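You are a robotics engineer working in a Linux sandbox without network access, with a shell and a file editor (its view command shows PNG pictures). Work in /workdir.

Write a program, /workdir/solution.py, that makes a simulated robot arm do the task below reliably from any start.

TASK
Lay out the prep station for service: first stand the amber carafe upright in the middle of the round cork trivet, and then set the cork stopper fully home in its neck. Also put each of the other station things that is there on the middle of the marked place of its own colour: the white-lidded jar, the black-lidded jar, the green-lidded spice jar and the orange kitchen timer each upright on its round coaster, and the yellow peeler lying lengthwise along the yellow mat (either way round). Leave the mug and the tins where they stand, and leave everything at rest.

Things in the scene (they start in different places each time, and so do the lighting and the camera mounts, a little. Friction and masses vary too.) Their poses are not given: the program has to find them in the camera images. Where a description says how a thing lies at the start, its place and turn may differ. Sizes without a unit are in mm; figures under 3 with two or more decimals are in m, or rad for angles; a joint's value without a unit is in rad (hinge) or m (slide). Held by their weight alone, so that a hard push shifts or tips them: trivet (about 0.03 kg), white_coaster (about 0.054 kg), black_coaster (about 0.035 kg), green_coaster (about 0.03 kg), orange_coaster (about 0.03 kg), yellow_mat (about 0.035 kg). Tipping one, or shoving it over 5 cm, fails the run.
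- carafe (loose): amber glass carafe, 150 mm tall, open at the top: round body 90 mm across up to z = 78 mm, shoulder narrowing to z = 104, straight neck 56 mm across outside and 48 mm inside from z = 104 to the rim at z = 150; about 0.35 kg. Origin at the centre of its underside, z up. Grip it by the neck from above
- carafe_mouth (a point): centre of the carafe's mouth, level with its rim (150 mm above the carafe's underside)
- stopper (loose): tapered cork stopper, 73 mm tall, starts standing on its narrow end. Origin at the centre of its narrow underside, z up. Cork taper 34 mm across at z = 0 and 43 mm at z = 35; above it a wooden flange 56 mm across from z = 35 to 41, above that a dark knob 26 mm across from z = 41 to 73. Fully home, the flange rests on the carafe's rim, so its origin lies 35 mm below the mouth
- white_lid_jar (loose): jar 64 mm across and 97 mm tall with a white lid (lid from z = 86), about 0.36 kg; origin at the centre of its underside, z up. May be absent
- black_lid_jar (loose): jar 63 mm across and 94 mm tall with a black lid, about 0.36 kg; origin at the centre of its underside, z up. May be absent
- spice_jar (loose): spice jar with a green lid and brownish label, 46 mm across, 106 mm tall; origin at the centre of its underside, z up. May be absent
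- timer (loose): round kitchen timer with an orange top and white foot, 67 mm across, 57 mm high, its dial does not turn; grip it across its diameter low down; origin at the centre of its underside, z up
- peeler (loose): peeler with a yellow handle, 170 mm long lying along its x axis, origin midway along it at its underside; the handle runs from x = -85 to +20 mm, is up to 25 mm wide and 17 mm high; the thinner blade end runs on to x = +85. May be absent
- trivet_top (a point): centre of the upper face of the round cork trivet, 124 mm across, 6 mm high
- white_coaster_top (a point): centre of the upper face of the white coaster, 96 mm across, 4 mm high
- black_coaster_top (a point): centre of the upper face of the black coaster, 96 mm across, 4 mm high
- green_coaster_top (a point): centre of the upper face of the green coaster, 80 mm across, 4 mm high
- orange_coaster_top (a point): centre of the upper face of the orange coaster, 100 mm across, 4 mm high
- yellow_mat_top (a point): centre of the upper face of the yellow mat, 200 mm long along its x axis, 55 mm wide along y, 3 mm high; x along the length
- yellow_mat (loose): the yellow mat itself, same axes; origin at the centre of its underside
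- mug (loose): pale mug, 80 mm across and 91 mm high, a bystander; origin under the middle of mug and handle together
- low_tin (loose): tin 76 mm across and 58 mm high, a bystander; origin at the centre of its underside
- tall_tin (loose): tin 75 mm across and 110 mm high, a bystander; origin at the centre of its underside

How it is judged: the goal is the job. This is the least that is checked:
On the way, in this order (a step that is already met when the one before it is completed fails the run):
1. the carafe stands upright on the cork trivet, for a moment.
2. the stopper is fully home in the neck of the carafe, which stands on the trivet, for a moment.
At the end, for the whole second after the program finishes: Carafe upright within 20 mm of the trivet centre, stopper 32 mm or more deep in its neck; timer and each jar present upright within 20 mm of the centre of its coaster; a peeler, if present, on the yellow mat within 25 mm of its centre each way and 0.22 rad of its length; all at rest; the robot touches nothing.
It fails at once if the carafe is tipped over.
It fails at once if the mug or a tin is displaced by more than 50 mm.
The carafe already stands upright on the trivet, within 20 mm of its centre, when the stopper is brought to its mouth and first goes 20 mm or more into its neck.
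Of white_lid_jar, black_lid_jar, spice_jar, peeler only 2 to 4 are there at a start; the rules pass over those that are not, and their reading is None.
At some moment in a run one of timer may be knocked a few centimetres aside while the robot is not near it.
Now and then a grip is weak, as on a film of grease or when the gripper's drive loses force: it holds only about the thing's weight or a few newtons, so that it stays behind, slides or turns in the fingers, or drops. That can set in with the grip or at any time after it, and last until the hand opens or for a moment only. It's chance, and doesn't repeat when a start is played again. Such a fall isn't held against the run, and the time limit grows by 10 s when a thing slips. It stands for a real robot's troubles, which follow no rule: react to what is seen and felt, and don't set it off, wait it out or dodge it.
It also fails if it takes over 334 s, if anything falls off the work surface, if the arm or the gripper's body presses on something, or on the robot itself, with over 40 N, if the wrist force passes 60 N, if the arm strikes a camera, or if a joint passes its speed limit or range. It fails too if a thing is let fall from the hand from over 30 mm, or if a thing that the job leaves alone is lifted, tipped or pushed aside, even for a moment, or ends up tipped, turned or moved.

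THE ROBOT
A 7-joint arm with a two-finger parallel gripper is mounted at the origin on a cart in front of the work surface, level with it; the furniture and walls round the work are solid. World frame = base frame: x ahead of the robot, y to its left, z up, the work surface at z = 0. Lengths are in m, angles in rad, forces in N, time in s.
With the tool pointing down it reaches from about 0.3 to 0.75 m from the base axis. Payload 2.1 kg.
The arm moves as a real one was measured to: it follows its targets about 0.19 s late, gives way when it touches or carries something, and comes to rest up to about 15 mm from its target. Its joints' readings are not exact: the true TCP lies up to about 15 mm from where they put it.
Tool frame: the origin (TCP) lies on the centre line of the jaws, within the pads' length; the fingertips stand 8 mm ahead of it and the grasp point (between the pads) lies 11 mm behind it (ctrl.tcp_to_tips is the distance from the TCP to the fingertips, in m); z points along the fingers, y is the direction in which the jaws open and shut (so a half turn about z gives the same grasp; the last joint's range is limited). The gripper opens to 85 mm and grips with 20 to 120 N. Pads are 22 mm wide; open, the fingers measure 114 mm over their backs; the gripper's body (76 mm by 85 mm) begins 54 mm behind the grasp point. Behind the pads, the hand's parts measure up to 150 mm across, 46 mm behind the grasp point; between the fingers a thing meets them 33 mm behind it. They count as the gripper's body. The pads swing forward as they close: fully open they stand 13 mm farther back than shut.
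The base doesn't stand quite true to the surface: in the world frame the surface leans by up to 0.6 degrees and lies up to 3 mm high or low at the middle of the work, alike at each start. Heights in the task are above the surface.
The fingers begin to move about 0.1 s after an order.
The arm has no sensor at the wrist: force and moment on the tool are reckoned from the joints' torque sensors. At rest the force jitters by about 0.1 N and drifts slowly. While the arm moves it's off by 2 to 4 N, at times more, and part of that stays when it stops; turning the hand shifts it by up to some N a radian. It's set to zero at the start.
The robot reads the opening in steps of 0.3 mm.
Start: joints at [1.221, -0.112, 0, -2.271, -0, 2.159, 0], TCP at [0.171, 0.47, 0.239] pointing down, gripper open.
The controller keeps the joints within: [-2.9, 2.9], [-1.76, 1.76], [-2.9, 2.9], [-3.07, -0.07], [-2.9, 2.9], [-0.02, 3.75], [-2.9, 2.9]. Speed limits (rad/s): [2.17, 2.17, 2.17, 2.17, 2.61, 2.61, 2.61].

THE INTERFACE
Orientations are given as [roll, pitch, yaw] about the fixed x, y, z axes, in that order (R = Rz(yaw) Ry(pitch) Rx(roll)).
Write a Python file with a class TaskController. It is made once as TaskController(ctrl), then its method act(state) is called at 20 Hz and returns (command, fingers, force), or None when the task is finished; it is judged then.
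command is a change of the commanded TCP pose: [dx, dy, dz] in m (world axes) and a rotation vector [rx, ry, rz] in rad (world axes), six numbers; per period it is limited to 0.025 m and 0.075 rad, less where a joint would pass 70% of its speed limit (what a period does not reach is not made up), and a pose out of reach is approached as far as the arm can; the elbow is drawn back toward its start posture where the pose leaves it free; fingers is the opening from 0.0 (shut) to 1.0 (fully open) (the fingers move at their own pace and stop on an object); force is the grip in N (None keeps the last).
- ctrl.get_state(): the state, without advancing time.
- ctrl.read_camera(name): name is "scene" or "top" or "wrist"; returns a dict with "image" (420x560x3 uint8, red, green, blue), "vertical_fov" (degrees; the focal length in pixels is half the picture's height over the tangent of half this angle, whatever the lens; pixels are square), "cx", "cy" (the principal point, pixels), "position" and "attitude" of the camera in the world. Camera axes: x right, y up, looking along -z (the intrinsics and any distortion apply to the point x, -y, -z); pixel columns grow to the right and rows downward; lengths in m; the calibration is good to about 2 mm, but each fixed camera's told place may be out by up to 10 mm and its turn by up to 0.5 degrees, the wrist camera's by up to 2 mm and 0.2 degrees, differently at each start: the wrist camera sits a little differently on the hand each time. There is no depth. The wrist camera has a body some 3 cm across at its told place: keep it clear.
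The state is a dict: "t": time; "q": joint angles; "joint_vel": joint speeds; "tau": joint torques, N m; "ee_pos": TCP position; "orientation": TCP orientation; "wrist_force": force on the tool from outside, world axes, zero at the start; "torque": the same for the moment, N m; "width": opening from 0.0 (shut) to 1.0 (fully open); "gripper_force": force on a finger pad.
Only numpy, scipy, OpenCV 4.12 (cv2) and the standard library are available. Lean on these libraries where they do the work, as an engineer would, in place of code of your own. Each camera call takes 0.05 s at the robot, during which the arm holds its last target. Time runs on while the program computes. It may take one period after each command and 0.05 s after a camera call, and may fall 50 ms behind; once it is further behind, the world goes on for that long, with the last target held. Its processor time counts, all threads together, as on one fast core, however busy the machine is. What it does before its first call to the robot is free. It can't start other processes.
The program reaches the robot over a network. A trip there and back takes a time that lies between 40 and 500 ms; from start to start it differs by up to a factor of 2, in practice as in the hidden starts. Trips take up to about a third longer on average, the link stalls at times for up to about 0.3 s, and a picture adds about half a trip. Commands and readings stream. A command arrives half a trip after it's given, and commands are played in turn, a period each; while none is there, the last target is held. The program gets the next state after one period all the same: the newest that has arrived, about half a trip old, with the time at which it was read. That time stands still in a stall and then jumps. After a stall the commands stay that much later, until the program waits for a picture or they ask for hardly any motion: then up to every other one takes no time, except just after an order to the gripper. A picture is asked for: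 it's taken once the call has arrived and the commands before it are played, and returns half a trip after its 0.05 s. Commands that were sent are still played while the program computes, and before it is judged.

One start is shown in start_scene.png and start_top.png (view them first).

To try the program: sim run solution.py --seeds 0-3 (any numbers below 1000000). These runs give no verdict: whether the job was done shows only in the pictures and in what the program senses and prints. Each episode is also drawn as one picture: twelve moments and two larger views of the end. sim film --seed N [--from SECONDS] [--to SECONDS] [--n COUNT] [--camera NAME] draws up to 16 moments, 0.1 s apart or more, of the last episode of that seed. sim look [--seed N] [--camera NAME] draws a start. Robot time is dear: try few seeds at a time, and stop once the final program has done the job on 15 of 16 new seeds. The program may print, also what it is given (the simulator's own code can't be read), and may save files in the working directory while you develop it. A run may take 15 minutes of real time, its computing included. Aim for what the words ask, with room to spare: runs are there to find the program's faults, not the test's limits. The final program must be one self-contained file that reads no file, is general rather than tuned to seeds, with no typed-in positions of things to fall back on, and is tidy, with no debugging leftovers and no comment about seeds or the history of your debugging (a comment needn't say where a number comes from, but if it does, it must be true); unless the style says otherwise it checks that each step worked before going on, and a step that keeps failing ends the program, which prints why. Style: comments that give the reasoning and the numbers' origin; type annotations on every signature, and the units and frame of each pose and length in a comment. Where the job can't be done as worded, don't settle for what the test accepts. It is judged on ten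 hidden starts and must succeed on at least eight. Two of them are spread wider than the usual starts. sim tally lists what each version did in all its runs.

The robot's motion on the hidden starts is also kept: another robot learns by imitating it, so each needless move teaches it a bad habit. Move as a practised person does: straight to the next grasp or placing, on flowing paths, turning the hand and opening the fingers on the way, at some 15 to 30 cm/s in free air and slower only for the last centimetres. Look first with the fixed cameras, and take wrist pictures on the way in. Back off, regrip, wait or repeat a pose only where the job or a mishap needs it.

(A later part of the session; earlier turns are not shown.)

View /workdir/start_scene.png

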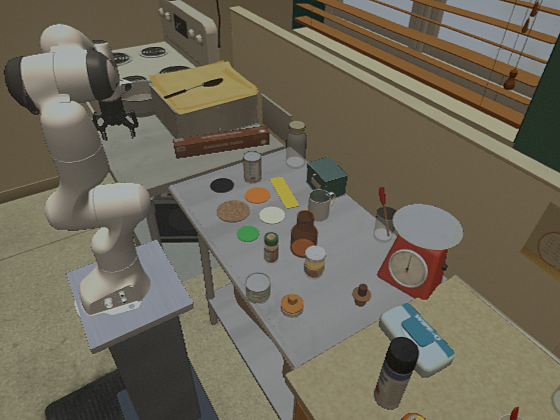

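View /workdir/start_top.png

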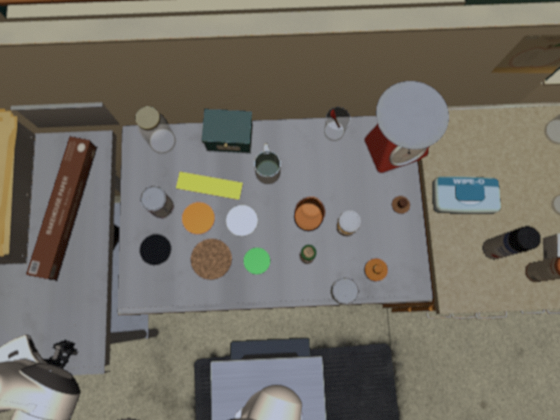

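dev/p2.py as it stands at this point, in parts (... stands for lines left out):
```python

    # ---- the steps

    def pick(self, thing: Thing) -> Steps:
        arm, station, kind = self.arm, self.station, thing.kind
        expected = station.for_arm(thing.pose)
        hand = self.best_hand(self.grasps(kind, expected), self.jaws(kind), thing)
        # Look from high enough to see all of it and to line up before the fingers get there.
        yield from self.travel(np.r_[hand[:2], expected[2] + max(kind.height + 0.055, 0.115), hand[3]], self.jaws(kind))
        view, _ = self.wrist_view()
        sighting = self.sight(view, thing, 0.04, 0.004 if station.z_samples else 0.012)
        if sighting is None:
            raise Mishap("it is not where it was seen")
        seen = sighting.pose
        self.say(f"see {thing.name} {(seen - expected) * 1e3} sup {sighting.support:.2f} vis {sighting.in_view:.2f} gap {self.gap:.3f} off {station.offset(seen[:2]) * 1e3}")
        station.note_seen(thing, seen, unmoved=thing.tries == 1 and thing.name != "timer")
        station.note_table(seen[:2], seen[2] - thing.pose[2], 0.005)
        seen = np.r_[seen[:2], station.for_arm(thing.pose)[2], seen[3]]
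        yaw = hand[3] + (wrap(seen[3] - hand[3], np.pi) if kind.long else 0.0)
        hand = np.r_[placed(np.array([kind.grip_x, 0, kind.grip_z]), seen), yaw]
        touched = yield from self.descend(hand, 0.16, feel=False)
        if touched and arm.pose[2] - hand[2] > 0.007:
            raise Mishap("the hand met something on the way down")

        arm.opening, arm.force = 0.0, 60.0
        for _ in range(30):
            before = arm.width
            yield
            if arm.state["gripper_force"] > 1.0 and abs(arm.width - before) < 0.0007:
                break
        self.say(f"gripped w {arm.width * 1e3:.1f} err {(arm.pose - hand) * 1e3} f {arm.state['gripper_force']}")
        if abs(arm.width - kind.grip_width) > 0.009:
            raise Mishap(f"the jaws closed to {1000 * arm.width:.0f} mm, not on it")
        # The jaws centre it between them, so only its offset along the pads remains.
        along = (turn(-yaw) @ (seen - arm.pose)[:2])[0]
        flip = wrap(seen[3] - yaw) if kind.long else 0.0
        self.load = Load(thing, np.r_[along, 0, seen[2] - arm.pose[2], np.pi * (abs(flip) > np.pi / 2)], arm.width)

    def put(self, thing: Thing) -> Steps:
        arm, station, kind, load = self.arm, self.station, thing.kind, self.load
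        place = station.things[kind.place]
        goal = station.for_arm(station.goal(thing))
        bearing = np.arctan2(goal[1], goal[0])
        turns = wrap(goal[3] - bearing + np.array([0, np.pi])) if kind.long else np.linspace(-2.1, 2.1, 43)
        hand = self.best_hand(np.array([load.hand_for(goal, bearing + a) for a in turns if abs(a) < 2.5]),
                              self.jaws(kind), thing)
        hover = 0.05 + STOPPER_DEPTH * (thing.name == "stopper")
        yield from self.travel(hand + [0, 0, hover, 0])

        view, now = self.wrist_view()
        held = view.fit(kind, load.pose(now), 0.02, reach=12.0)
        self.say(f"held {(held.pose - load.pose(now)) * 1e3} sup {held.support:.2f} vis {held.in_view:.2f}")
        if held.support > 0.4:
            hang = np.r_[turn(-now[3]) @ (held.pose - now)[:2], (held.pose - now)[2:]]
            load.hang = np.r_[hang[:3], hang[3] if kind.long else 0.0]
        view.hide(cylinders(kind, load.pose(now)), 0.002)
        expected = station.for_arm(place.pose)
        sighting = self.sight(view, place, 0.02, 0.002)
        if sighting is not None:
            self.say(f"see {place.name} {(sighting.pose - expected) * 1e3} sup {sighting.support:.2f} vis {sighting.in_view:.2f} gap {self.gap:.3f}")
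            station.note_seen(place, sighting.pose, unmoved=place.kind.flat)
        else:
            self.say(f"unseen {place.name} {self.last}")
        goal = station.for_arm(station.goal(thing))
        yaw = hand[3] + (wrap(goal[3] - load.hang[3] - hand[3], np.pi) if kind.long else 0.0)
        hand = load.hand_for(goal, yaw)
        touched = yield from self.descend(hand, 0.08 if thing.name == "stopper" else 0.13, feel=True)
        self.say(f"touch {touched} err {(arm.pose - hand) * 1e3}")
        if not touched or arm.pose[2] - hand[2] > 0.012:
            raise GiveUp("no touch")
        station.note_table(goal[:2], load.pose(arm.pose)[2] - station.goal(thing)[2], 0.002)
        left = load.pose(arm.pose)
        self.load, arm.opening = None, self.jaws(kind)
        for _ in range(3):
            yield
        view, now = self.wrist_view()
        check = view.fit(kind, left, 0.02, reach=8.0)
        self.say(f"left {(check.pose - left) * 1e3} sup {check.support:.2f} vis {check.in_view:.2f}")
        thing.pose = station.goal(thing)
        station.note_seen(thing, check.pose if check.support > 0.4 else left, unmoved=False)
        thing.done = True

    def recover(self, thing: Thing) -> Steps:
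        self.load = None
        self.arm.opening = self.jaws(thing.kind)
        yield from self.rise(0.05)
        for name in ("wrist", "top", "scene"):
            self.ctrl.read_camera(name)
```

```bash
cd /workdir/dev; python3 - <<'E'
from ed import *
rep('''circle(0.150, 0.028), circle(0.150, 0.024), circle(0.078, 0.045, FAR)''','''circle(0.150, 0.028), circle(0.150, 0.0245), circle(0.078, 0.0443, FAR)''')
rep('circle(0.030, 0.0335)','circle(0.030, 0.033)')
rep('circle(0.041, 0.028), circle(0.073, 0.013)','circle(0.041, 0.0278), circle(0.073, 0.0124)')
rep('grip_z=0.054','grip_z=0.057')
rep('circle(0.092, 0.031, FAR), circle(0.083, 0.0315, NEAR)','circle(0.092, 0.0318, FAR), circle(0.083, 0.0313, NEAR)')
rep('circle(0.106, 0.014)','circle(0.106, 0.0142)')
rep('circle(0.095, 0.0305)','circle(0.095, 0.0316)')
between('    Kind("peeler", polygon(','         YELLOW, (0.012','''    Kind("peeler", polygon([(-0.085, 0.005), (-0.081, 0.0105), (-0.070, 0.012), (-0.045, 0.0123), (-0.020, 0.0113),
                            (0.0, 0.0095), (0.020, 0.0065), (0.075, 0.0063), (0.085, 0.001)], 0.009),
''')
rep('polygon([(-0.1, 0.0275, 0.003), (0.1, 0.0275, 0.003)])','polygon([(-0.1, 0.0275), (0.1, 0.0275)], 0.003)')
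between('def polygon','@dataclass(frozen=True, eq=False)','''def polygon(corners: Sequence[tuple[float, float]], z: float) -> Array:
    """Outline points, as for circle(), of a level symmetric shape, from its corners at +y (m)."""
    half = np.array(corners)
    loop = np.vstack([half, half[::-1] * [1, -1], half[:1]])
    rows = []
    for a, b in zip(loop[:-1], loop[1:]):
        length = np.linalg.norm(b - a)
        rows += [np.r_[xy, z, (b - a) / length, 0] for xy in np.linspace(a, b, int(length / 0.003) + 2)[1:-1]]
    return np.array(rows)


''')
between('        def pair(pose','    def search(','''        def pixels_at(state: Array, body_points: Array) -> Array:
            """`state` is the pose and then a lean (rad, toward x and y) about the thing's top."""
            world = placed(body_points, state)
            world[:, :2] += np.outer(body_points[:, 2] - kind.height, state[4:])
            return self.project(world)

        def pair(state: Array, limit: float) -> tuple[Array, Array, Array]:
            uv = pixels_at(state, points)
            tangent = pixels_at(state, ahead) - uv
            distance, index = tree.query(features(uv, tangent))
            normal = tangent[:, ::-1] * [-1, 1] / np.linalg.norm(tangent, axis=1, keepdims=True)
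            return distance < limit, edges[index], normal

        def misses(state: Array) -> Array:
            return ((pixels_at(state, points) - match) * normal).sum(axis=1)[found]

        tree = cKDTree(features(edges, self.tangents[near]))
        # Round things are made with facets, which stray half a mm from the circle.
        slack = max(1.0, 0.5 * np.median(np.linalg.norm(self.project(placed(ahead, guess)) - pixels[visible], axis=1)))
        # The arm's readings may be a degree out of plumb, which counts over the carafe's height.
        lean = min(4 * z_doubt, 0.03) if kind.name == "carafe" else 1e-4
        # Edge errors run together along an outline, so the priors weigh as a few pixels' error.
        prior = 3.0 / np.array([0.05, 0.05, z_doubt, 1.0 if kind.long else 1e-4, lean, lean])
        start = np.r_[guess, 0, 0]
        state = start.copy()
        for limit in np.geomspace(reach + 1, 1 + slack, 6):  # Gauss-Newton steps, pairing anew for each
            found, match, normal = pair(state, limit)
            miss = misses(state)
            slopes = np.transpose([(misses(state + 1e-5 * axis) - miss) / 1e-5 for axis in np.eye(6)])
            weight = 1 / np.sqrt(1 + (3 * miss / limit) ** 2)
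            state -= np.linalg.lstsq(np.vstack([slopes * weight[:, None], np.diag(prior)]),
                                     np.r_[miss * weight, prior * (state - start)], rcond=None)[0]
        found, match, normal = pair(state, 1 + slack)
        return Sighting(state[:4], float(np.sum(np.abs(misses(state)) < slack) / len(points)), float(visible.mean()))

''')
rep('''    It is taken to be a constant within `level` (m), plus''','''    It is taken to be a constant within `level` of `mean` (m), plus''')
rep('''level: float) -> None:
        self.level = level''','''mean: float, level: float) -> None:
        self.mean, self.level = mean, level''')
rep('[xy[0], xy[1], value, doubt]','[xy[0], xy[1], value - self.mean, doubt]')
rep('return float(self._kernel','return self.mean + float(self._kernel')
between("        # The arm's x, y, z of a point",'        shifts = []','''        # The arm's x, y, z of a point on the table minus the map's.  The arm sags below its
        # readings: touches and close pictures put the table some 6 mm high.
        self.fields = (Field(0.0, 0.02), Field(0.0, 0.02), Field(0.006, 0.005))
''')
# travel: arrive before the picture
rep('''    arrival = int(np.argmax(left < 0.006))
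''','''    arrival = int(np.argmax(left < 0.006))
    settled = arrival + 4  # The arm lags by 4 periods, and sideways motion blurs a picture.
''')
rep('goal[2] + 0.012, start[2])','goal[2] + 0.02, start[2])')
rep('''        across = z[lead:lead + len(u)]
        if across[arrival] >= goal[2] and''','''        across = z[lead:]
        if across[settled] >= goal[2] and''')
rep('(clock >= arrival)','(clock >= settled)')
rep('''    clock = np.arange(-lead, len(u) + len(up) + len(down))
    for sink in range(len(u) + len(up)):''','''    clock = np.arange(-lead, len(u) + len(up) + len(down) + 5)
    for sink in range(len(u) + len(up) + 5):''')
rep('''        self.touching = False           # While it touches, the error is not the arm's.
''','''        self.trimming = False           # On only while coming down on something, before the touch.
        self.touching = False
''')
between('        """Integrate how far the reading','        times, poses','''        """Integrate how far the reading lies outside what was wanted 0.22 to 0.48 s before it.

        That is the arm's lag plus a network trip.  Lags blur the error along an axis that moves fast.
        """
''')
rep('[0.45, 0.22]','[0.48, 0.22]')
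rep('''        if not self.touching and np.ptp(past[:, :2], axis=0).max() < 0.02:
''','''        if self.trimming and not self.touching and np.ptp(past[:, :2], axis=0).max() < 0.02:
            error[2] *= np.ptp(past[:, 2]) < 0.002
''')
between('    def job(self)','    def survey','''    def job(self) -> Steps:
        try:
            self.survey()
            thing = self.next_thing()
            while thing is not None:
                thing.tries += 1
                if thing.tries > MAX_TRIES:
                    raise GiveUp(f"the {thing.name} is still not in place after {MAX_TRIES} tries")
                try:
                    if self.load is None:
                        yield from self.pick(thing)
                    if self.load is not None:
                        yield from self.put(thing)
                except Mishap as mishap:
                    self.say(f"{thing.name}: {mishap}")
                    yield from self.recover(thing, mishap)
                if self.load is None and all(t.done for t in self.station.things.values() if t.kind.place):
                    yield from self.withdraw(thing)
                thing = thing if self.load else self.next_thing()
            self.say("the station is laid out")
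        except GiveUp as reason:
            self.say(f"giving up: {reason}")

''')
rep('FINGER_ROOM = 0.021','MAX_TRIES = 6        # at any one thing\nFINGER_ROOM = 0.021')
between('''        things = self.station.things
        for name in ("carafe"''','        spots = {','''        things = self.station.things
        todo = [t for t in things.values() if t.kind.place and not t.done]
        if not todo:
            return None
        firsts = [things[name] for name in ("carafe", "stopper") if not things[name].done]
        choice = firsts[0] if firsts else self.best_order(todo)[0]
        # Something knocked or dropped onto its place must be taken off first.
        goal = cylinders(choice.kind, self.station.goal(choice))
        for other in todo:
            there = gaps(goal, np.zeros((1, 4)), cylinders(other.kind, other.pose)).min() < 0.004
            if there and other is not choice and other not in firsts:
                return other
        return choice

    def best_order(self, todo: list[Thing]) -> tuple[Thing, ...]:
        """The order that leaves the hand most room on the shortest way."""
''')
rep('''"""Carafe, then stopper; then the order that leaves the hand most room on the shortest way."""''','''"""The carafe, then the stopper, then the rest."""''')
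rep('return min(permutations(todo), key=cost)[0]','return min(permutations(todo), key=cost)')
rep('0.15 * (t.name == "timer")','0.4 * (t.name == "timer")')
between('    def sight(self','    def fixed_view','''    def sight(self, view: View, thing: Thing, spread: float) -> Sighting | None:
        """The thing in a wrist picture, within `spread` (m) of where the map has it."""
        kind, guess = thing.kind, self.station.for_arm(thing.pose)
        z_doubt = 0.001 if kind.long or kind.flat else 0.004  # A low thing's size says little of its height.
        window = Window(guess[:2], (spread, spread), 0.0015 if spread < 0.05 else 0.002)
        found = view.search(kind, window, guess[2], z_doubt, tries=4 if kind.long else 2)
        if kind.long and not any(s.support > 0.6 for s in found):
            # Peeler over mat, the yellow patches merge: try the edges from round about the guess.
            shifts = [0.0] if kind.flat else [0.0, -0.012, 0.012]
            starts = [np.r_[placed(np.array([2 * a, b, 0]), guess), guess[3] + 15 * c]
                      for a, b, c in product(shifts, repeat=3)]
            found = sorted((view.fit(kind, start, z_doubt, reach=14.0) for start in starts), key=lambda s: -s.support)
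        self.last = found
        return next((s for s in found if s.support > 0.5 and s.support * s.in_view > 0.12
                     and np.hypot(*(s.pose - guess)[:2]) < 1.5 * spread), None)

    def sight_in_hand(self, view: View, kind: Kind, expected: Array, yaw: float) -> Sighting | None:
        """The thing between the fingers (at `yaw`): at the pose `expected`, or slid from there."""
        slides = [(0, 0), (-0.005, 0), (0.005, 0)]  # along the pads and up, m
        slides += [] if kind.long else [(0, dz) for dz in (-0.006, 0.006, -0.013, 0.013, -0.02)]
        best = None
        for along, up in slides:
            start = expected + [along * np.cos(yaw), along * np.sin(yaw), up, 0]
            sighting = view.fit(kind, start, 0.001 if kind.long else 0.008, reach=10.0)
            if best is None or sighting.support > best.support + 0.05:
                best = sighting
            if best.support > 0.7:
                break
        self.say(f"hand {(best.pose - expected) * 1e3} sup {best.support:.2f} vis {best.in_view:.2f}")
        return best if best.support > 0.45 else None

''')
rep('import islice, permutations','import islice, permutations, product')
between('    def watch_timer','    # ---- moving\n','''    def watch_timer(self, view: View) -> bool:
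        """See in a top picture whether the timer has been knocked; False if it isn't to be seen."""
        station, timer = self.station, self.station.things["timer"]
        found = [view.fit(timer.kind, timer.pose, FIXED_Z)]
        if found[0].in_view < 0.6 or found[0].support < 0.75:
            window = Window(timer.pose[:2], (0.09, 0.09), 0.002)
            found = view.search(timer.kind, window, 0.0, FIXED_Z, station.standing(timer), tries=2)
        if not found or found[0].in_view < 0.6 or found[0].support < 0.75:
            return False
        moved = np.hypot(*(found[0].pose - timer.pose)[:2])
        if moved > 0.009:
            self.say(f"the timer has been knocked {1000 * moved:.0f} mm aside")
            timer.pose = found[0].pose
            timer.done = station.in_place(timer)
        return True

    def while_fingers_move(self, thing: Thing) -> Steps:
        """The fingers' delay leaves time for a look at the timer, unless that is what they hold."""
        yield
        if thing.name == "timer":
            yield
            yield
        else:
            self.watch_timer(self.fixed_view("top")[0])

''')
rep('''            raise Mishap("it slipped in the fingers")''','''            raise Slip("it slipped in the fingers")''')
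rep('''class Lost(''','''class Slip(Mishap):
    """The jaws have closed further than the thing in them would let them."""


class Lost(''')
rep('        arm.touching = False\n        for pose in path','        arm.touching = arm.trimming = False\n        for pose in path')
rep('        self.arm.touching = False\n','        self.arm.touching = self.arm.trimming = False\n')
between('    def descend(','    def jaws_settle','''    def descend(self, goal: Array, speed: float, entry: float, slack: float,
                feel: bool) -> Generator[None, None, bool]:
        """Come down on the hand pose `goal` at `speed` (m/s); True if something was touched.

        From `entry` (m) above the goal there is only `slack` (m) to either side, so it holds back
        there until it has lined up.  With `feel` it creeps on past the goal until it touches.
        """
        arm = self.arm
        arm.trimming, arm.touching = True, False
        start = arm.wanted.copy()
        line_up = stroke(0.05 + max(np.hypot(*(goal - start)[:2]) / 0.2, abs(goal[3] - start[3]) / TURN_RATE))
        forces, pace, waited, before = [], 0.5 * speed, 0, arm.state
        bottom = goal[2] - (0.005 if feel else 0.0)
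        for n in range(240):
            above = arm.wanted[2] - goal[2]
            aside = np.hypot(*(arm.error + (goal - arm.wanted)[:2]))
            if aside > slack and above > entry - 0.003 and n < 40:
                limit = np.sqrt(2 * 0.6 * max(above - entry, 0))  # braking at 0.6 m/s^2
            else:
                limit = np.sqrt(CREEP ** 2 + 2 * 0.35 * max(above - (0.005 if feel else 0.002), 0))
            pace = min(pace + 0.6 * PERIOD, speed, limit)
            z = max(arm.wanted[2] - pace * PERIOD, bottom)
            arm.wanted = start + (goal - start) * line_up[min(n, len(line_up) - 1)]
            arm.wanted[2] = z
            yield from self.tick()
            if arm.state["t"] == before["t"]:
                continue  # The link has stalled: no news.
            sinking = (before["ee_pos"][2] - arm.pose[2]) / (arm.state["t"] - before["t"])
            before = arm.state
            height = arm.pose[2] - goal[2]
            arm.touching = feel and height < 0.01
            # The force is off by a few N while the arm moves, so judge by its rise, and by the stop.
            forces.append(arm.state["wrist_force"][2])
            push = min(forces[-2:]) - np.median(forces[:14])
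            if len(forces) > 4 and (push > 9.0 or push > (2.5 if arm.touching else 4.5) and sinking < 0.012):
                arm.touching = True
                return True
            waited = waited + 1 if arm.wanted[2] <= bottom else 0
            if not feel and waited and (height < 0.009 and aside < 0.007 or waited > 16):
                return False
            if feel and waited > 5:
                if bottom < goal[2] - 0.01:
                    return False
                bottom = goal[2] - 0.025  # The arm gives some 2 mm a newton, so this presses gently.
        return False

''')
between('    def pick(self',None,'''    def pick(self, thing: Thing) -> Steps:
        """Grip the thing, unless a close look shows that it is in place already."""
        arm, station, kind = self.arm, self.station, thing.kind
        jaws = self.jaws(kind)
        expected = station.for_arm(thing.pose)
        hand = self.best_hand(self.grasps(kind, expected), jaws, thing)
        # Look from high enough to see all of it and to line up before the fingers get there.
        hover = max(kind.height + 0.055, 0.11, 2 * thing.spread)
        yield from self.travel(np.r_[hand[:2], expected[2] + hover, hand[3]], jaws)
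        view, _ = self.wrist_view()
        sighting = self.sight(view, thing, thing.spread)
        if sighting is None:
            sighting, thing.disturbed = self.sight(view, thing, 0.11), True
        if sighting is None:
            raise Lost(f"it is not where it was seen {self.last}")
        seen = sighting.pose
        self.say(f"see {thing.name} {(seen - expected) * 1e3} sup {sighting.support:.2f} vis {sighting.in_view:.2f} gap {self.gap:.3f} Z look {seen[:2] * 1e3} {(seen[2] - thing.pose[2]) * 1e3:.1f}")
        station.note_seen(thing, seen, unmoved=not thing.disturbed and thing.name != "timer")
        if not kind.long and not thing.disturbed:
            station.note_table(seen[:2], seen[2] - thing.pose[2], 0.005)
        thing.spread, thing.disturbed = Thing.spread, True
        thing.done = station.in_place(thing)
        if thing.done:
            return
        if thing.name == "carafe" and station.things["stopper"].done:
            raise GiveUp("the stoppered carafe has been shifted, and can't be gripped from above")
        seen = station.for_arm(thing.pose)
        if np.hypot(*(seen - expected)[:2]) > 0.03 or kind.long and abs(wrap(seen[3] - hand[3], np.pi)) > 0.3:
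            # It has been moved: what stands round it, and how to hold the hand, must be weighed anew.
            hand = self.best_hand(self.grasps(kind, seen), jaws, thing)
            yield from self.travel(np.r_[hand[:2], seen[2] + kind.height + 0.04, hand[3]], jaws)
        yaw = hand[3] + (wrap(seen[3] - hand[3], np.pi) if kind.long else 0.0)
        hand = np.r_[placed(np.array([kind.grip_x, 0, kind.grip_z]), seen), yaw]
        touched = yield from self.descend(hand, 0.16, kind.height - kind.grip_z + 0.006, 0.008, feel=False)
        if touched:
            yield from self.ease_off()
            if arm.pose[2] - hand[2] > 0.009:
                raise Mishap("the hand met something on the way down")

        arm.opening, arm.touching = 0.0, True
        yield from self.while_fingers_move(thing)
        yield from self.jaws_settle(jaws - 0.004)
        self.say(f"gripped w {arm.width * 1e3:.1f} err {(arm.pose - hand) * 1e3} f {arm.state['gripper_force']:.0f} {touched}")
        if abs(arm.width - kind.grip_width) > 0.008:
            raise Mishap(f"the jaws closed to {1000 * arm.width:.0f} mm, not on it")
        # The jaws centre it between them, so only its offset along the pads remains.
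        along = (turn(-yaw) @ (seen - arm.pose)[:2])[0]
        backward = kind.long and abs(wrap(seen[3] - yaw)) > np.pi / 2
        self.load = Load(thing, np.r_[along, 0, seen[2] - arm.pose[2], np.pi * backward], arm.width, arm.pose)

    def aim(self, yaw: float) -> tuple[Array, bool]:
        """From one wrist picture of the load and its place: the hand pose, near this yaw, that sets
        it down there, and whether the place was seen."""
        station, load = self.station, self.load
        thing, kind, place = load.thing, load.thing.kind, self.station.things[load.thing.kind.place]
        view, now = self.wrist_view()
        held = self.sight_in_hand(view, kind, load.pose(now), now[3])
        if held is not None:
            hang = np.r_[turn(-now[3]) @ (held.pose - now)[:2], (held.pose - now)[2:] * [1, kind.long]]
            if load.origin is not None and abs(hang[2] - load.hang[2]) < 0.007 and not kind.long:
                # It hasn't slid, so how deep it sits tells how high the table was under it.
                station.note_table(load.origin, load.origin[2] + hang[2] - thing.pose[2], 0.002)
                self.say(f"Z hang {load.origin[:2] * 1e3} {(load.origin[2] + hang[2] - thing.pose[2]) * 1e3:.1f}")
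            load.hang, load.origin = hang, None
        view.hide(cylinders(kind, load.pose(now)), 0.002)
        expected = station.for_arm(place.pose)
        sighting = self.sight(view, place, 0.022)
        if sighting is not None:
            self.say(f"see {place.name} {(sighting.pose - expected) * 1e3} sup {sighting.support:.2f} vis {sighting.in_view:.2f} gap {self.gap:.3f}")
            station.note_seen(place, sighting.pose, unmoved=place.kind.flat and not place.disturbed)
            place.disturbed = True
        else:
            self.say(f"unseen {place.name} {self.last}")
        goal = station.for_arm(station.goal(thing))
        yaw += wrap(goal[3] - load.hang[3] - yaw, np.pi) if kind.long else 0.0
        return load.hand_for(goal, yaw), sighting is not None

    def put(self, thing: Thing) -> Steps:
        """Carry the load to its place, set it down by touch, let go and see that it stands there."""
        arm, station, kind, load = self.arm, self.station, thing.kind, self.load
        goal = station.for_arm(station.goal(thing))
        bearing = np.arctan2(goal[1], goal[0])
        turns = wrap(goal[3] - bearing + np.array([0, np.pi])) if kind.long else np.linspace(-2.1, 2.1, 43)
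        hand = self.best_hand(np.array([load.hand_for(goal, bearing + a) for a in turns if abs(a) < 2.5]),
                              self.jaws(kind), thing)
        # The stopper's tip has 7 mm of play in the mouth; a coaster is far more forgiving.
        speed, entry, slack = (0.08, STOPPER_DEPTH + 0.005, 0.0035) if thing.name == "stopper" else (0.13, 0.008, 0.008)
        yield from self.travel(hand + [0, 0, entry + 0.045, 0])
        hand, seen = self.aim(hand[3])
        if not seen:  # Lower down, more of the place shows round the load.
            yield from self.descend(hand + [0, 0, entry + 0.012, 0], speed, 0.0, 1.0, feel=False)
            hand, seen = self.aim(hand[3])
        touched = yield from self.descend(hand, speed, entry, slack, feel=True)
        early = arm.pose[2] - hand[2]
        left = load.pose(arm.pose)
        self.say(f"touch {touched} err {(arm.pose - hand) * 1e3} Z touch {goal[:2] * 1e3} {(left[2] - station.goal(thing)[2]) * 1e3:.1f}")
        yield from self.ease_off()
        if early > 0.012:
            raise Mishap(f"it met something {1000 * early:.0f} mm above its place")
        if touched and abs(early) < 0.007 and load.origin is None:
            station.note_table(goal, left[2] - station.goal(thing)[2], 0.002)

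        self.load, arm.opening = None, self.jaws(kind)
        yield from self.while_fingers_move(thing)
        yield
        view, now = self.wrist_view()
        check = self.sight_in_hand(view, kind, left, now[3])
        thing.pose = station.goal(thing)
        station.note_seen(thing, left if check is None else check.pose, unmoved=False)
        if check is not None and thing.name == "stopper" and check.pose[2] - station.for_arm(thing.pose)[2] > 0.008:
            thing.pose[2] = check.pose[2] - station.offset(thing.pose[:2])[2]  # It is stuck on the way in.
        thing.done = check is not None and station.in_place(thing)
        self.say(f"placed {thing.name} {(thing.pose - station.goal(thing)) * 1e3} {thing.done}")

    def withdraw(self, last: Thing) -> Steps:
        """Lift the hand clear of the last thing, and check the others with the fixed cameras."""
        yield from self.rise(max(self.station.for_arm(last.pose)[2] + last.kind.height + 0.05 - self.arm.wanted[2], 0.0))
        views = [self.fixed_view(camera) for camera in ("top", "scene")]
        if last.name != "timer":
            self.watch_timer(views[0][0])
        for thing in self.station.things.values():
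            if thing.done and thing is not last:
                fits = [view.fit(thing.kind, thing.pose + shift, FIXED_Z) for view, shift in views]
                self.say(f"audit {thing.name} " + " ".join(f"{s.support:.2f}/{s.in_view:.2f}" for s in fits))
                shown = [s for s in fits if s.in_view > 0.6]
                # Only the timer gets knocked, so the others may be trusted where the arm hides them.
                if not any(s.support > 0.5 for s in shown) and (len(shown) == 2 or thing.name == "timer"):
                    self.say(f"the {thing.name} needs a closer look")
                    thing.done = False

    # ---- mishaps

    def recover(self, thing: Thing, mishap: Mishap) -> Steps:
        """Get ready for another try at the thing."""
        arm, station = self.arm, self.station
        if isinstance(mishap, Slip):
            fell_at = self.load.pose(arm.pose)
            self.say(f"slip at {arm.pose * 1e3}")
            yield from self.brake()
            yield from self.jaws_settle(OPENING)
            if arm.width > 0.004:  # The jaws have caught it again, nearer its top.
                self.load.width, self.load.origin = arm.width, None
                self.load.hang[2] = max(-thing.kind.height, self.load.hang[2] - 0.015)
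                return
            self.load = None
            thing.pose, thing.spread = np.r_[fell_at[:2], 0.0, 0.0], 0.09
            station.note_seen(thing, fell_at, unmoved=False)
        elif isinstance(mishap, Lost):
            yield from self.find_again(thing)
        if self.load is None:
            arm.opening = self.jaws(thing.kind)
            for _ in range(3):  # Let the fingers begin to open before the hand moves.
                yield

    def find_again(self, thing: Thing) -> Steps:
        """Search the whole table with the fixed cameras, if need be with the arm swung aside."""
        for aside in (False, True):
            if aside:
                bearing = np.arctan2(self.arm.wanted[1], self.arm.wanted[0])
                bearing += 0.8 if bearing < 0.3 else -0.8
                yield from self.travel(np.array([0.42 * np.cos(bearing), 0.42 * np.sin(bearing), 0.26, bearing]), self.arm.opening)
            views = [self.fixed_view(camera)[0] for camera in ("top", "scene")]
            sighting = self.station.identify(thing.kind, *views, self.station.standing(thing), 0.7)
            if sighting is not None and sighting.in_view > 0.7:
                thing.pose = sighting.pose
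                return
        raise GiveUp(f"the {thing.name} is nowhere to be seen standing; it may have fallen over")
''')
rep('''    width: float  # the opening when it was gripped, m
''','''    width: float  # the opening when it was gripped, m
    origin: Array | None  # the hand's pose at the grip, until `hang` has been measured
''')
rep('''            sighting = self._identify(kind, top, scene)
''','''            taken = [c for t in self.things.values() if t.name != "scale" for c in cylinders(t.kind, t.pose)]
            sighting = self.identify(kind, top, scene, taken, 0.5 if kind.optional else 0.35)
''')
between('    def _identify','    def _clutter','''    def identify(self, kind: Kind, top: View, scene: View, taken: Sequence[Array], least: float) -> Sighting | None:
        """The top camera's best match with a support of `least`, off the `taken` cylinders.

        The scene camera, looking from aside, vouches for its height: that tells lids from tins.
        """
        best, best_score = None, 1.0 if kind.optional else 0.45
        for sighting in top.search(kind, WORK_AREA, 0.0, FIXED_Z, taken):
            if sighting.support < least or kind.place and np.hypot(*sighting.pose[:2]) > REACH + 0.06:
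                continue
            score = sighting.support * top.tint_share(kind, sighting.pose)
            if not kind.flat:
                score += scene.fit(kind, sighting.pose + self.scene_shift, FIXED_Z).support
            if score > best_score:
                best, best_score = sighting, score
        return best

''')
save()
E
cd ..;  python3 dev/t3.py | awk '{printf "%s; ", $0}'; sim run dev/dbg.py --seeds 11,14,15,16
```

```text
0 1.13 102 ['black', 'white'] []; 1 1.02 115 ['black', 'spice', 'white', 'peele'] []; 2 1.07 152 ['black', 'spice', 'white', 'peele'] []; 3 1.06 130 ['black', 'spice', 'white'] []; 4 1.04 113 ['black', 'white'] []; 5 1.04 133 ['black', 'white', 'peele'] []; 6 0.95 94 ['spice', 'peele'] []; 7 0.97 121 ['black', 'peele'] []; 8 0.99 132 ['black', 'spice', 'white'] []; 9 1.01 126 ['black', 'white'] []; 10 1.14 80 ['black', 'spice', 'white', 'peele'] []; 11 1.1 142 ['black', 'spice', 'white', 'peele'] []; 12 1.09 133 ['black', 'spice', 'white', 'peele'] []; 13 1.09 84 ['black', 'white', 'peele'] []; 14 1.07 105 ['black', 'white'] []; 15 1.11 110 ['black', 'spice', 'white', 'peele'] []; 16 1.06 155 ['black', 'white', 'peele'] []; 17 1.07 100 ['black', 'spice', 'white', 'peele'] []; 18 1.14 120 ['black', 'spice', 'white', 'peele'] []; 19 1.1 113 ['black', 'spice', 'white', 'peele'] []; 20 1.02 55 ['black', 'white'] []; 21 1.05 104 ['black', 'spice', 'white'] []; 22 1.06 118 ['black', 'spice', 'white', 'peele'] []; 23 1.03 111 ['black', 'spice', 'peele'] []; seed 11: ran (74.78 s, 0.97 s of it while the program computed)
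  peaks (forces smoothed over 0.04 s; joint_speed as a share of its limit): {'wrist_N': 18.34, 'joint_speed': 0.45}
  printed:
    run 8
       0.0 s  to be placed: carafe, timer, stopper, black-lidded jar, spice jar, white-lidded jar, peeler
       5.7 s  see carafe [10.9 -3.7 -3.9  0. ] sup 0.90 vis 1.00 gap 0.240 Z look [ 398.7 -394.8] 2.1
       7.6 s  gripped w 55.6 err [-0.5 -4.3 -4.4 -1.8] f 34 False
      11.6 s  hand [ 1.1  1.9  2.  -0. ] sup 0.83 vis 0.65
      11.6 s  Z hang [ 398.2 -399. ] 5.1
      11.6 s  unseen trivet []
      12.5 s  hand [ 0.2 -0.   0.  -0. ] sup 0.79 vis 0.62
      12.5 s  unseen trivet []
      13.6 s  touch True err [1.3 0.6 0.9 0.6] Z touch [422.1 310.1] 6.8
      14.1 s  hand [ 0.1 -0.9 -0.2 -0. ] sup 0.83 vis 0.84
      14.1 s  placed carafe [ 1.3 -0.3  0.  -0. ] True
      17.3 s  see stopper [ 5.8 -1.  -1.5  0. ] sup 0.94 vis 1.00 gap 0.047 Z look [ 433.3 -168.3] 3.8
      19.1 s  gripped w 24.7 err [ 0.6 -1.  -2.4 -3.8] f 30 False
      21.7 s  hand [ 2.6  2.  -2.7  0. ] sup 0.75 vis 0.70
      21.7 s  Z hang [ 433.9 -169.3] 2.4
      21.7 s  unseen carafe [Sighting(pose=array([0.4, 0.3, 0. , 0. ]), support=0.5, in_view=0.6073298429319371)]
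      22.7 s  hand [-0.1  0.1  0.3  0. ] sup 0.76 vis 0.70
      22.7 s  unseen carafe [Sighting(pose=array([ 0.4,  0.3,  0. , -0. ]), support=0.47706422018348627, in_view=0.5677083333333334)]
      23.7 s  touch True err [ 2.4  1.2 33.2  0.4] Z touch [433.7 308.1] 39.5
      23.8 s  stopper: it met something 33 mm above its place
      25.2 s  hand [ 0.2  0.1 -0.5 -0. ] sup 0.78 vis 0.70
      25.2 s  see carafe [-12.8  -2.6  -0.4   0. ] sup 0.53 vis 0.61 gap 0.656
      27.3 s  touch True err [ 1.7  1.6 -1.4  3.4] Z touch [433.7 308.1] 4.9
      27.8 s  hand [-0.4  0.6 -0.1 -0. ] sup 0.84 vis 0.92
      27.8 s  placed stopper [1.4 2.2 0.  0. ] True
      31.3 s  see spice jar [ 0.8 -1.3 -2.8  0. ] sup 0.89 vis 1.00 gap 0.063 Z look [ 430.3 -290.5] 1.0
      32.6 s  the timer has been knocked 35 mm aside
      33.0 s  gripped w 44.1 err [-1.3 -1.  -2.8 -3.2] f 32 False
      35.6 s  hand [ 1.8  1.7  0.8 -0. ] sup 0.89 vis 0.76
      35.6 s  Z hang [ 429.  -291.5] 4.5
      35.6 s  see green coaster [ 2.4  4.5 -0.1  0. ] sup 1.00 vis 0.64 gap 0.031
      37.0 s  touch True err [ 1.2 -0.1 -0.4  0.6] Z touch [422.4 176.3] 4.9
      37.5 s  hand [ 0.2  0.3 -0.2  0. ] sup 0.89 vis 0.95
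      37.5 s  placed spice jar [1.5 0.2 0.  0. ] True
      40.9 s  see white-lidded jar [-2.2 -1.3 -0.7 -0. ] sup 0.72 vis 1.00 gap 0.070 Z look [ 519.9 -400.5] 3.3
      42.6 s  gripped w 62.2 err [ 0.1 -2.9 -4.4 -5.2] f 34 False
      46.0 s  hand [-0.4  0.8  1.1 -0. ] sup 0.71 vis 0.48
      46.0 s  Z hang [ 520.1 -403.3] 5.0
      46.0 s  see white coaster [ 2.6 -1.4 -0.  -0. ] sup 1.00 vis 0.53 gap 0.046
      47.4 s  touch True err [ 0.2 -0.   0.7  2.9] Z touch [576.2 181.9] 6.0
      47.9 s  hand [ 3.7  1.1  1.1 -0. ] sup 0.65 vis 0.77
      47.9 s  placed white-lidded jar [3.9 1.3 0.  0. ] True
      50.7 s  see peeler [ 2.   0.1  0.  30.9] sup 0.72 vis 1.00 gap 0.053 Z look [ 685.1 -181.4] 5.0
      52.5 s  gripped w 21.2 err [ 2.4 -3.6  2.4 -0.7] f 29 False
      55.1 s  hand [  0.9  -0.6  -0.2 -19.6] sup 0.62 vis 0.58
      55.1 s  see yellow mat [-4.9 -1.9  0.1  8.1] sup 1.00 vis 0.38 gap 0.023
      56.5 s  touch True err [ 3.8  1.1 -0.1  6. ] Z touch [694.2 178.1] 5.9
      57.0 s  hand [-0.6  0.5  0.1 10.6] sup 0.79 vis 0.66
      57.0 s  placed peeler [ 3.2  1.8  0.  16.5] True
      59.9 s  see black-lidded jar [-0.3 -0.2 -0.  -0. ] sup 0.92 vis 1.00 gap 0.121 Z look [ 539.7 -246.9] 4.2
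      61.6 s  gripped w 61.8 err [-1.6 -1.3 -3.1 -5.3] f 34 False
      63.5 s  hand [ 0.3  1.5  2.8 -0. ] sup 0.88 vis 0.39
      63.5 s  Z hang [ 538.2 -248.1] 7.0
      63.5 s  see black coaster [ 0.2  0.4 -0.1 -0. ] sup 1.00 vis 0.61 gap 0.055
      65.0 s  touch True err [ 0.  -0.6  2.   0.1] Z touch [553.6  57.3] 7.3
      65.5 s  hand [ 0.4 -0.1 -1.3  0. ] sup 0.75 vis 0.62
      65.5 s  placed black-lidded jar [ 0.5 -0.5  0.   0. ] True
      67.1 s  see timer [ 0.3 -0.7  0.6  0. ] sup 0.92 vis 1.00 gap 0.016 Z look [544.1 -35.9] 6.1
      68.8 s  gripped w 66.0 err [-2.   1.5  0.1  1.2] f 34 False
      70.0 s  hand [ 1.5  3.   0.  -0. ] sup 0.85 vis 0.83
      70.0 s  Z hang [542.2 -34.2] 5.6
      70.0 s  see orange coaster [-0.6  1.5 -0.2  0. ] sup 1.00 vis 0.64 gap 0.057
      71.4 s  touch True err [-2.   3.8 -1.2 10.9] Z touch [445.3 -20. ] 3.6
      71.7 s  hand [-0.1  0.   0.2 -0. ] sup 0.83 vis 1.00
      71.7 s  placed timer [-2.3  4.   0.   0. ] True
      72.8 s  audit carafe 0.69/1.00 0.93/0.14
      72.8 s  audit stopper 0.62/1.00 0.00/0.00
      72.8 s  audit black-lidded jar 0.00/0.00 0.00/0.00
      72.8 s  audit spice jar 0.82/1.00 0.00/0.00
      72.8 s  audit white-lidded jar 0.91/1.00 0.00/0.00
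      72.8 s  audit peeler 1.00/1.00 0.97/0.32
      72.8 s  the station is laid out
seed 14: ran (53.58 s, 1.01 s of it while the program computed)
  peaks (forces smoothed over 0.04 s; joint_speed as a share of its limit): {'wrist_N': 17.64, 'joint_speed': 0.37}
  printed:
    run 9
       0.0 s  to be placed: carafe, timer, stopper, black-lidded jar, white-lidded jar
       5.8 s  see carafe [ -1.7 -14.7  -1.8  -0. ] sup 0.88 vis 1.00 gap 0.215 Z look [ 421.7 -411.1] 4.2
       7.6 s  gripped w 54.2 err [-0.5 -4.8 -1.7  0.5] f 35 False
      11.1 s  hand [0.8 1.5 1.5 0. ] sup 0.73 vis 0.77
      11.1 s  Z hang [ 421.2 -415.8] 6.2
      11.1 s  unseen trivet []
      12.1 s  hand [ 0.3  0.1  0.2 -0. ] sup 0.73 vis 0.65
      12.1 s  unseen trivet []
      13.2 s  touch True err [1.6 0.9 1.6 0.3] Z touch [405.2 324.7] 7.6
      13.7 s  hand [-0.7 -1.5  0.1 -0. ] sup 0.77 vis 0.88
      13.7 s  placed carafe [ 0.9 -0.6  0.  -0. ] True
      16.9 s  see stopper [ 6.4 -3.4  1.2 -0. ] sup 0.91 vis 1.00 gap 0.027 Z look [ 556.9 -127.9] 7.6
      18.6 s  gripped w 24.7 err [ 2.5 -1.4  1.6 -5.1] f 30 False
      21.6 s  hand [ 1.6  0.5 -1.2  0. ] sup 0.72 vis 0.70
      21.6 s  Z hang [ 559.5 -129.4] 5.5
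      21.6 s  see carafe [-7.6  0.4  0.8 -0. ] sup 0.73 vis 0.59 gap 0.685
      24.2 s  touch True err [ 0.   0.4 -1.5  3.3] Z touch [415.7 319.1] 6.0
      24.4 s  the timer has been knocked 49 mm aside
      24.7 s  hand [ 1.2  0.7 -0.4 -0. ] sup 0.82 vis 0.95
      24.7 s  placed stopper [ 1.4  1.   0.  -0. ] True
      28.3 s  see black-lidded jar [ 0.  -2.8  0.9 -0. ] sup 0.97 vis 1.00 gap 0.067 Z look [ 597.5 -250.4] 6.6
      30.0 s  gripped w 61.8 err [ 0.1 -1.5 -1.1 -3. ] f 35 False
      32.5 s  hand [-0.5  0.9  3.5 -0. ] sup 0.88 vis 0.40
      32.5 s  Z hang [ 597.8 -251.9] 9.3
      32.5 s  see black coaster [ 3.6  1.1 -0.  -0. ] sup 1.00 vis 0.55 gap 0.031
      33.8 s  touch True err [1.6 0.7 2.7 4.8] Z touch [563.1 198.4] 9.8
      34.3 s  hand [ 0.2  0.1 -0.5  0. ] sup 0.73 vis 0.75
      34.3 s  placed black-lidded jar [2.  0.9 0.  0. ] True
      36.5 s  see white-lidded jar [ 1.7 -0.2 -2.9  0. ] sup 0.95 vis 1.00 gap 0.138 Z look [509.  -44.8] 4.0
      38.3 s  gripped w 62.2 err [-2.3 -0.2 -2.7 -2.1] f 34 False
      39.5 s  hand [0.4 1.1 3.2 0. ] sup 0.84 vis 0.39
      39.5 s  Z hang [507. -45.] 9.9
      39.5 s  see white coaster [ 0.8  1.4 -0.1  0. ] sup 0.97 vis 0.61 gap 0.143
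      40.8 s  touch True err [ 1.6 -0.2  1.6 -1.5] Z touch [438.2  40. ] 9.2
      41.3 s  hand [ 1.6 -0.5 -3.4  0. ] sup 0.98 vis 0.77
      41.3 s  placed white-lidded jar [ 3.5 -0.5  0.   0. ] True
      44.4 s  see timer [-0.4 -1.6  0.6 -0. ] sup 0.97 vis 1.00 gap 0.054 Z look [ 539.  -401.1] 7.9
      46.2 s  gripped w 66.0 err [ 1.9 -2.   0.9 -2.4] f 34 False
      48.5 s  hand [ 1.   1.3  0.8 -0. ] sup 0.80 vis 0.88
      48.5 s  Z hang [ 541.2 -403.2] 8.2
      48.5 s  see orange coaster [-0.3 -0.1 -0.2  0. ] sup 1.00 vis 0.59 gap 0.028
      50.1 s  touch True err [ 0.9 -1.3 -0.7  5.2] Z touch [608.1   0.1] 8.0
      50.4 s  hand [ 0.8  0.2 -0.5  0. ] sup 0.88 vis 1.00
      50.4 s  placed timer [ 2.1 -0.9  0.   0. ] True
      51.6 s  audit carafe 0.72/1.00 0.64/1.00
      51.6 s  audit stopper 0.70/1.00 0.72/0.55
      51.6 s  audit black-lidded jar 0.66/1.00 1.00/0.64
      51.6 s  audit white-lidded jar 0.00/0.00 0.77/1.00
      51.6 s  the station is laid out
seed 15: ran (71.01 s, 1.01 s of it while the program computed)
  peaks (forces smoothed over 0.04 s; joint_speed as a share of its limit): {'wrist_N': 14.3, 'joint_speed': 0.42}
  printed:
    run 7
       0.0 s  to be placed: carafe, timer, stopper, black-lidded jar, spice jar, white-lidded jar, peeler
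       5.2 s  see carafe [ -0.4 -12.9  -2.1   0. ] sup 0.88 vis 1.00 gap 0.186 Z look [ 466.6 -285.7] 3.9
       6.9 s  gripped w 55.2 err [-0.  -2.  -0.1 -2.1] f 34 False
      10.1 s  hand [ 1.2 -0.4  2.8 -0. ] sup 0.81 vis 0.62
      10.1 s  Z hang [ 466.6 -287.7] 7.4
      10.1 s  see trivet [ 9.5 -2.8  0.   0. ] sup 1.00 vis 0.38 gap 0.522
      11.6 s  touch True err [-0.1  1.7  5.5  7.3] Z touch [650.  242.3] 11.6
      12.2 s  hand [-0.   0.1 -0.6 -0. ] sup 0.83 vis 0.90
      12.2 s  placed carafe [-0.   1.9  0.   0. ] True
      16.0 s  see stopper [-0.6 -1.4 -1.9  0. ] sup 0.95 vis 1.00 gap 0.042 Z look [ 380.8 -371.3] 4.4
      17.5 s  gripped w 24.7 err [-1.9  1.   1.3 -3.1] f 30 False
      20.9 s  hand [ 3.5  0.1 -1.2 -0. ] sup 0.82 vis 0.74
      20.9 s  Z hang [ 379.1 -370.3] 4.7
      20.9 s  see carafe [ 2.3 -3.6  0.  -0. ] sup 0.96 vis 0.37 gap 0.530
      22.9 s  touch True err [ 0.2  0.8 -1.8 -1.1] Z touch [659.6 241.3] 9.5
      23.3 s  hand [-0.8  0.9 -0.5 -0. ] sup 0.78 vis 0.90
      23.3 s  placed stopper [-0.5  1.6  0.   0. ] True
      26.2 s  see peeler [ -3.5   1.2   0.1 -13.4] sup 0.80 vis 1.00 gap 0.055 Z look [618.7 -81.4] 8.3
      27.9 s  gripped w 21.2 err [-2.6 -0.2  2.  -7. ] f 30 False
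      29.3 s  hand [ -3.2   3.    0.  -20.9] sup 0.73 vis 0.54
      29.3 s  see yellow mat [-1.4  0.5 -0.  10.8] sup 1.00 vis 0.36 gap 0.029
      31.1 s  touch True err [ 1.4 -2.1  0.3  6.3] Z touch [711.   50.5] 9.7
      31.2 s  the timer has been knocked 68 mm aside
      31.5 s  hand [ 1.4  0.1  0.3 14.5] sup 0.70 vis 0.67
      31.5 s  placed peeler [    3.3    -2.      0.  -3120.8] True
      33.8 s  see black-lidded jar [-1.5 -1.3  0.7 -0. ] sup 0.92 vis 1.00 gap 0.027 Z look [ 677.1 -206.7] 8.6
      35.3 s  gripped w 61.8 err [ 3.7 -1.7  0.6 -0.1] f 35 False
      36.2 s  black-lidded jar: it slipped in the fingers
      36.2 s  slip at [  680.1  -198.5   121.9 -1566.7]
      37.7 s  see black-lidded jar [-3.5 -9.9 -0.3  0. ] sup 0.86 vis 1.00 gap 0.031 Z look [ 676.8 -206.7] 7.9
      39.6 s  gripped w 61.8 err [ 3.5  0.3 -1.4  0.5] f 35 False
      42.7 s  hand [ 1.8 -3.2 -2.   0. ] sup 0.76 vis 0.39
      42.7 s  Z hang [ 680.6 -206.4] 6.1
      42.7 s  see black coaster [-3.6  4.  -0.1  0. ] sup 0.95 vis 0.62 gap 0.047
      44.0 s  touch True err [-0.7 -0.1 -5.8  4.2] Z touch [426.6 323.7] 4.8
      44.4 s  hand [-5.1  4.2  4.2 -0. ] sup 0.60 vis 0.83
      44.4 s  placed black-lidded jar [-5.7  4.1  0.  -0. ] True
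      47.4 s  see white-lidded jar [-1.5  0.7 -0.2 -0. ] sup 0.77 vis 1.00 gap 0.087 Z look [ 401.  -163.6] 5.4
      49.0 s  gripped w 62.2 err [-1.9 -0.7 -1.1 -2.8] f 34 False
      50.3 s  hand [ 0.5 -1.7  1.   0. ] sup 1.00 vis 0.39
      50.3 s  Z hang [ 399.3 -164.2] 6.6
      50.3 s  see white coaster [ 1.4 -0.3 -0.1  0. ] sup 1.00 vis 0.56 gap 0.110
      51.5 s  touch True err [ 2.3 -1.9  0.8 -6.2] Z touch [463.7 -27.3] 7.5
      51.9 s  hand [ 1.1 -0.2 -0.7  0. ] sup 0.96 vis 0.80
      51.9 s  placed white-lidded jar [ 3.6 -2.   0.  -0. ] True
      53.7 s  see spice jar [ 1.4 -1.2 -1.6  0. ] sup 0.89 vis 1.00 gap 0.103 Z look [ 551.6 -172.8] 5.5
      55.2 s  gripped w 44.1 err [ 2.1 -1.5 -2.   0.4] f 31 False
      57.4 s  hand [-1.5 -0.8  0.2 -0. ] sup 0.89 vis 0.89
      57.4 s  Z hang [ 553.9 -174.3] 7.2
      57.4 s  see green coaster [-0.5  0.1 -0.   0. ] sup 1.00 vis 0.67 gap 0.096
      58.7 s  touch True err [ 0.4 -0.3 -0.   3.8] Z touch [475.8 169. ] 7.1
      59.1 s  hand [ 0.7 -0.8  0.2 -0. ] sup 0.89 vis 1.00
      59.1 s  placed spice jar [ 1.2 -1.   0.  -0. ] True
      62.3 s  see timer [ 1.3 -2.1  1.1  0. ] sup 0.98 vis 1.00 gap 0.099 Z look [ 532.3 -329.4] 7.7
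      64.0 s  gripped w 66.0 err [ 2.6 -1.7  0.6 -1.8] f 34 False
      66.5 s  hand [ 0.2 -0.6  2.7 -0. ] sup 0.78 vis 0.86
      66.5 s  Z hang [ 535.  -331.1] 9.3
      66.5 s  see orange coaster [ 0.2  0.5 -0.1  0. ] sup 1.00 vis 0.56 gap 0.031
      67.8 s  touch True err [1.1 0.5 1.  5.2] Z touch [588.2 117. ] 9.6
      68.1 s  hand [ 0.9 -0.6 -0.2  0. ] sup 0.77 vis 1.00
      68.1 s  placed timer [ 2.2 -0.   0.   0. ] True
      69.1 s  audit carafe 0.00/0.00 0.00/0.00
      69.1 s  audit stopper 0.00/0.00 0.00/0.00
      69.1 s  audit black-lidded jar 0.80/1.00 0.95/1.00
      69.1 s  audit spice jar 0.00/0.00 0.66/1.00
      69.1 s  audit white-lidded jar 0.91/0.53 0.94/1.00
      69.1 s  audit peeler 0.97/0.34 0.71/0.78
      69.1 s  the station is laid out
seed 16: ran (57.03 s, 0.99 s of it while the program computed)
  peaks (forces smoothed over 0.04 s; joint_speed as a share of its limit): {'wrist_N': 20.07, 'joint_speed': 0.39}
  printed:
    run 6
       0.0 s  to be placed: carafe, timer, stopper, black-lidded jar, white-lidded jar, peeler
       5.7 s  see carafe [ 7.2  3.   0.2 -0. ] sup 0.80 vis 1.00 gap 0.082 Z look [ 554.2 -373.1] 6.2
       7.2 s  gripped w 54.2 err [ 1.8 -4.4 -1.8 -3.3] f 35 False
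      10.0 s  hand [ 1.   1.   2.8 -0. ] sup 0.78 vis 0.65
      10.0 s  Z hang [ 556.  -377.5] 8.9
      10.0 s  see trivet [ 7.5 -0.4 -0.  -0. ] sup 1.00 vis 0.52 gap 0.409
      11.3 s  touch True err [ 1.1 -2.9  0.2  1.5] Z touch [431.3  29.7] 7.1
      11.8 s  hand [-0.9 -1.  -0.3 -0. ] sup 0.83 vis 0.90
      11.8 s  placed carafe [ 0.4 -3.9  0.   0. ] True
      13.6 s  see stopper [ 0.5 -0.4 -0.5  0. ] sup 0.97 vis 1.00 gap 0.038 Z look [ 442.7 -127.5] 7.0
      15.1 s  gripped w 24.7 err [-1.9  1.5 -0.9 -5.7] f 30 False
      16.9 s  hand [ 2.5  1.5 -3.   0. ] sup 0.75 vis 0.68
      16.9 s  Z hang [ 440.8 -125.9] 4.5
      16.9 s  see carafe [ 0.1 -3.5  0.7 -0. ] sup 0.86 vis 0.55 gap 0.415
      19.1 s  touch True err [ 0.6  0.9 -0.9  7.1] Z touch [439.2  25.3] 5.3
      19.5 s  hand [ 0.8  0.1 -0.2 -0. ] sup 0.82 vis 0.94
      19.5 s  placed stopper [1.4 1.  0.  0. ] True
      21.7 s  see white-lidded jar [-1.8 -0.5  1.4 -0. ] sup 0.64 vis 1.00 gap 0.081 Z look [ 503.9 -236.7] 8.2
      23.2 s  gripped w 62.2 err [-1.4 -0.4 -0.8 -1.1] f 34 False
      26.1 s  hand [ 4.1  1.7  0.4 -0. ] sup 0.90 vis 0.47
      26.1 s  Z hang [ 502.6 -237.1] 7.3
      26.1 s  see white coaster [ 1.   2.8  0.1 -0. ] sup 1.00 vis 0.59 gap 0.066
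      27.2 s  touch True err [1.8 1.2 3.8 2.1] Z touch [495.7 294.5] 8.9
      27.6 s  hand [ 1.5  0.2 -0.2  0. ] sup 0.94 vis 0.80
      27.6 s  placed white-lidded jar [3.3 1.3 0.  0. ] True
      30.7 s  see peeler [ 3.5 -3.4  0.2  7.1] sup 0.75 vis 1.00 gap 0.033 Z look [ 639.6 -162.7] 8.1
      32.4 s  gripped w 21.9 err [ 2.2 -1.2  1.5 -6.9] f 31 False
      34.9 s  hand [ -0.   -0.2  -0.  -14.3] sup 0.74 vis 0.70
      34.9 s  see yellow mat [-2.9 -0.4  0.   5.5] sup 0.98 vis 0.35 gap 0.046
      36.3 s  touch True err [ 2.   2.4 -0.1 -4.2] Z touch [695.4 173.8] 8.8
      36.8 s  hand [-0.   1.5  0.1 11.5] sup 0.70 vis 0.95
      36.8 s  placed peeler [   1.8    4.1    0.  3148.8] True
      39.9 s  see black-lidded jar [-1.5  0.8  0.3 -0. ] sup 0.97 vis 1.00 gap 0.028 Z look [ 649.7 -301.6] 8.6
      41.5 s  gripped w 61.8 err [ 3.2 -2.2 -3.8 -3.6] f 34 False
      43.5 s  hand [ 0.2  0.7  1.9 -0. ] sup 0.88 vis 0.39
      43.5 s  Z hang [ 652.9 -303.8] 10.3
      43.5 s  see black coaster [-0.3  0.9 -0.1 -0. ] sup 1.00 vis 0.62 gap 0.028
      44.5 s  touch True err [-0.4 -2.1  2.   0.1] Z touch [574.5  15.6] 9.6
      45.1 s  hand [ 0.3  0.1 -1.7  0. ] sup 0.68 vis 0.64
      45.1 s  placed black-lidded jar [-0.1 -2.   0.   0. ] True
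      47.9 s  see timer [ 0.1 -2.8  0.   0. ] sup 0.98 vis 1.00 gap 0.029 Z look [ 369.8 -357.4] 6.0
      49.5 s  gripped w 66.0 err [-1.6  0.7 -1.1 -2.3] f 34 False
      52.5 s  hand [ 0.1  0.5  0.9 -0. ] sup 0.73 vis 0.80
      52.5 s  Z hang [ 368.2 -356.6] 6.8
      52.5 s  see orange coaster [-1.2  2.5 -0.1 -0. ] sup 1.00 vis 0.56 gap 0.058
      53.9 s  touch True err [0.  1.2 0.6 2.9] Z touch [403.6 203.9] 7.3
      54.2 s  hand [ 2.6  1.8 -1.   0. ] sup 0.86 vis 1.00
      54.2 s  placed timer [2.5 3.1 0.  0. ] True
      55.2 s  audit carafe 0.60/1.00 0.73/0.76
      55.2 s  audit stopper 0.84/1.00 0.78/0.51
      55.2 s  audit black-lidded jar 0.58/1.00 1.00/1.00
      55.2 s  audit white-lidded jar 0.00/0.00 0.00/0.00
      55.2 s  audit peeler 1.00/1.00 0.71/1.00
      55.2 s  the station is laid out
seed 11 drawn, picture: /workdir/pics/film_37_11.png
seed 14 drawn, picture: /workdir/pics/film_37_14.png
seed 15 drawn, picture: /workdir/pics/film_37_15.png
seed 16 drawn, picture: /workdir/pics/film_37_16.png
4 run
```

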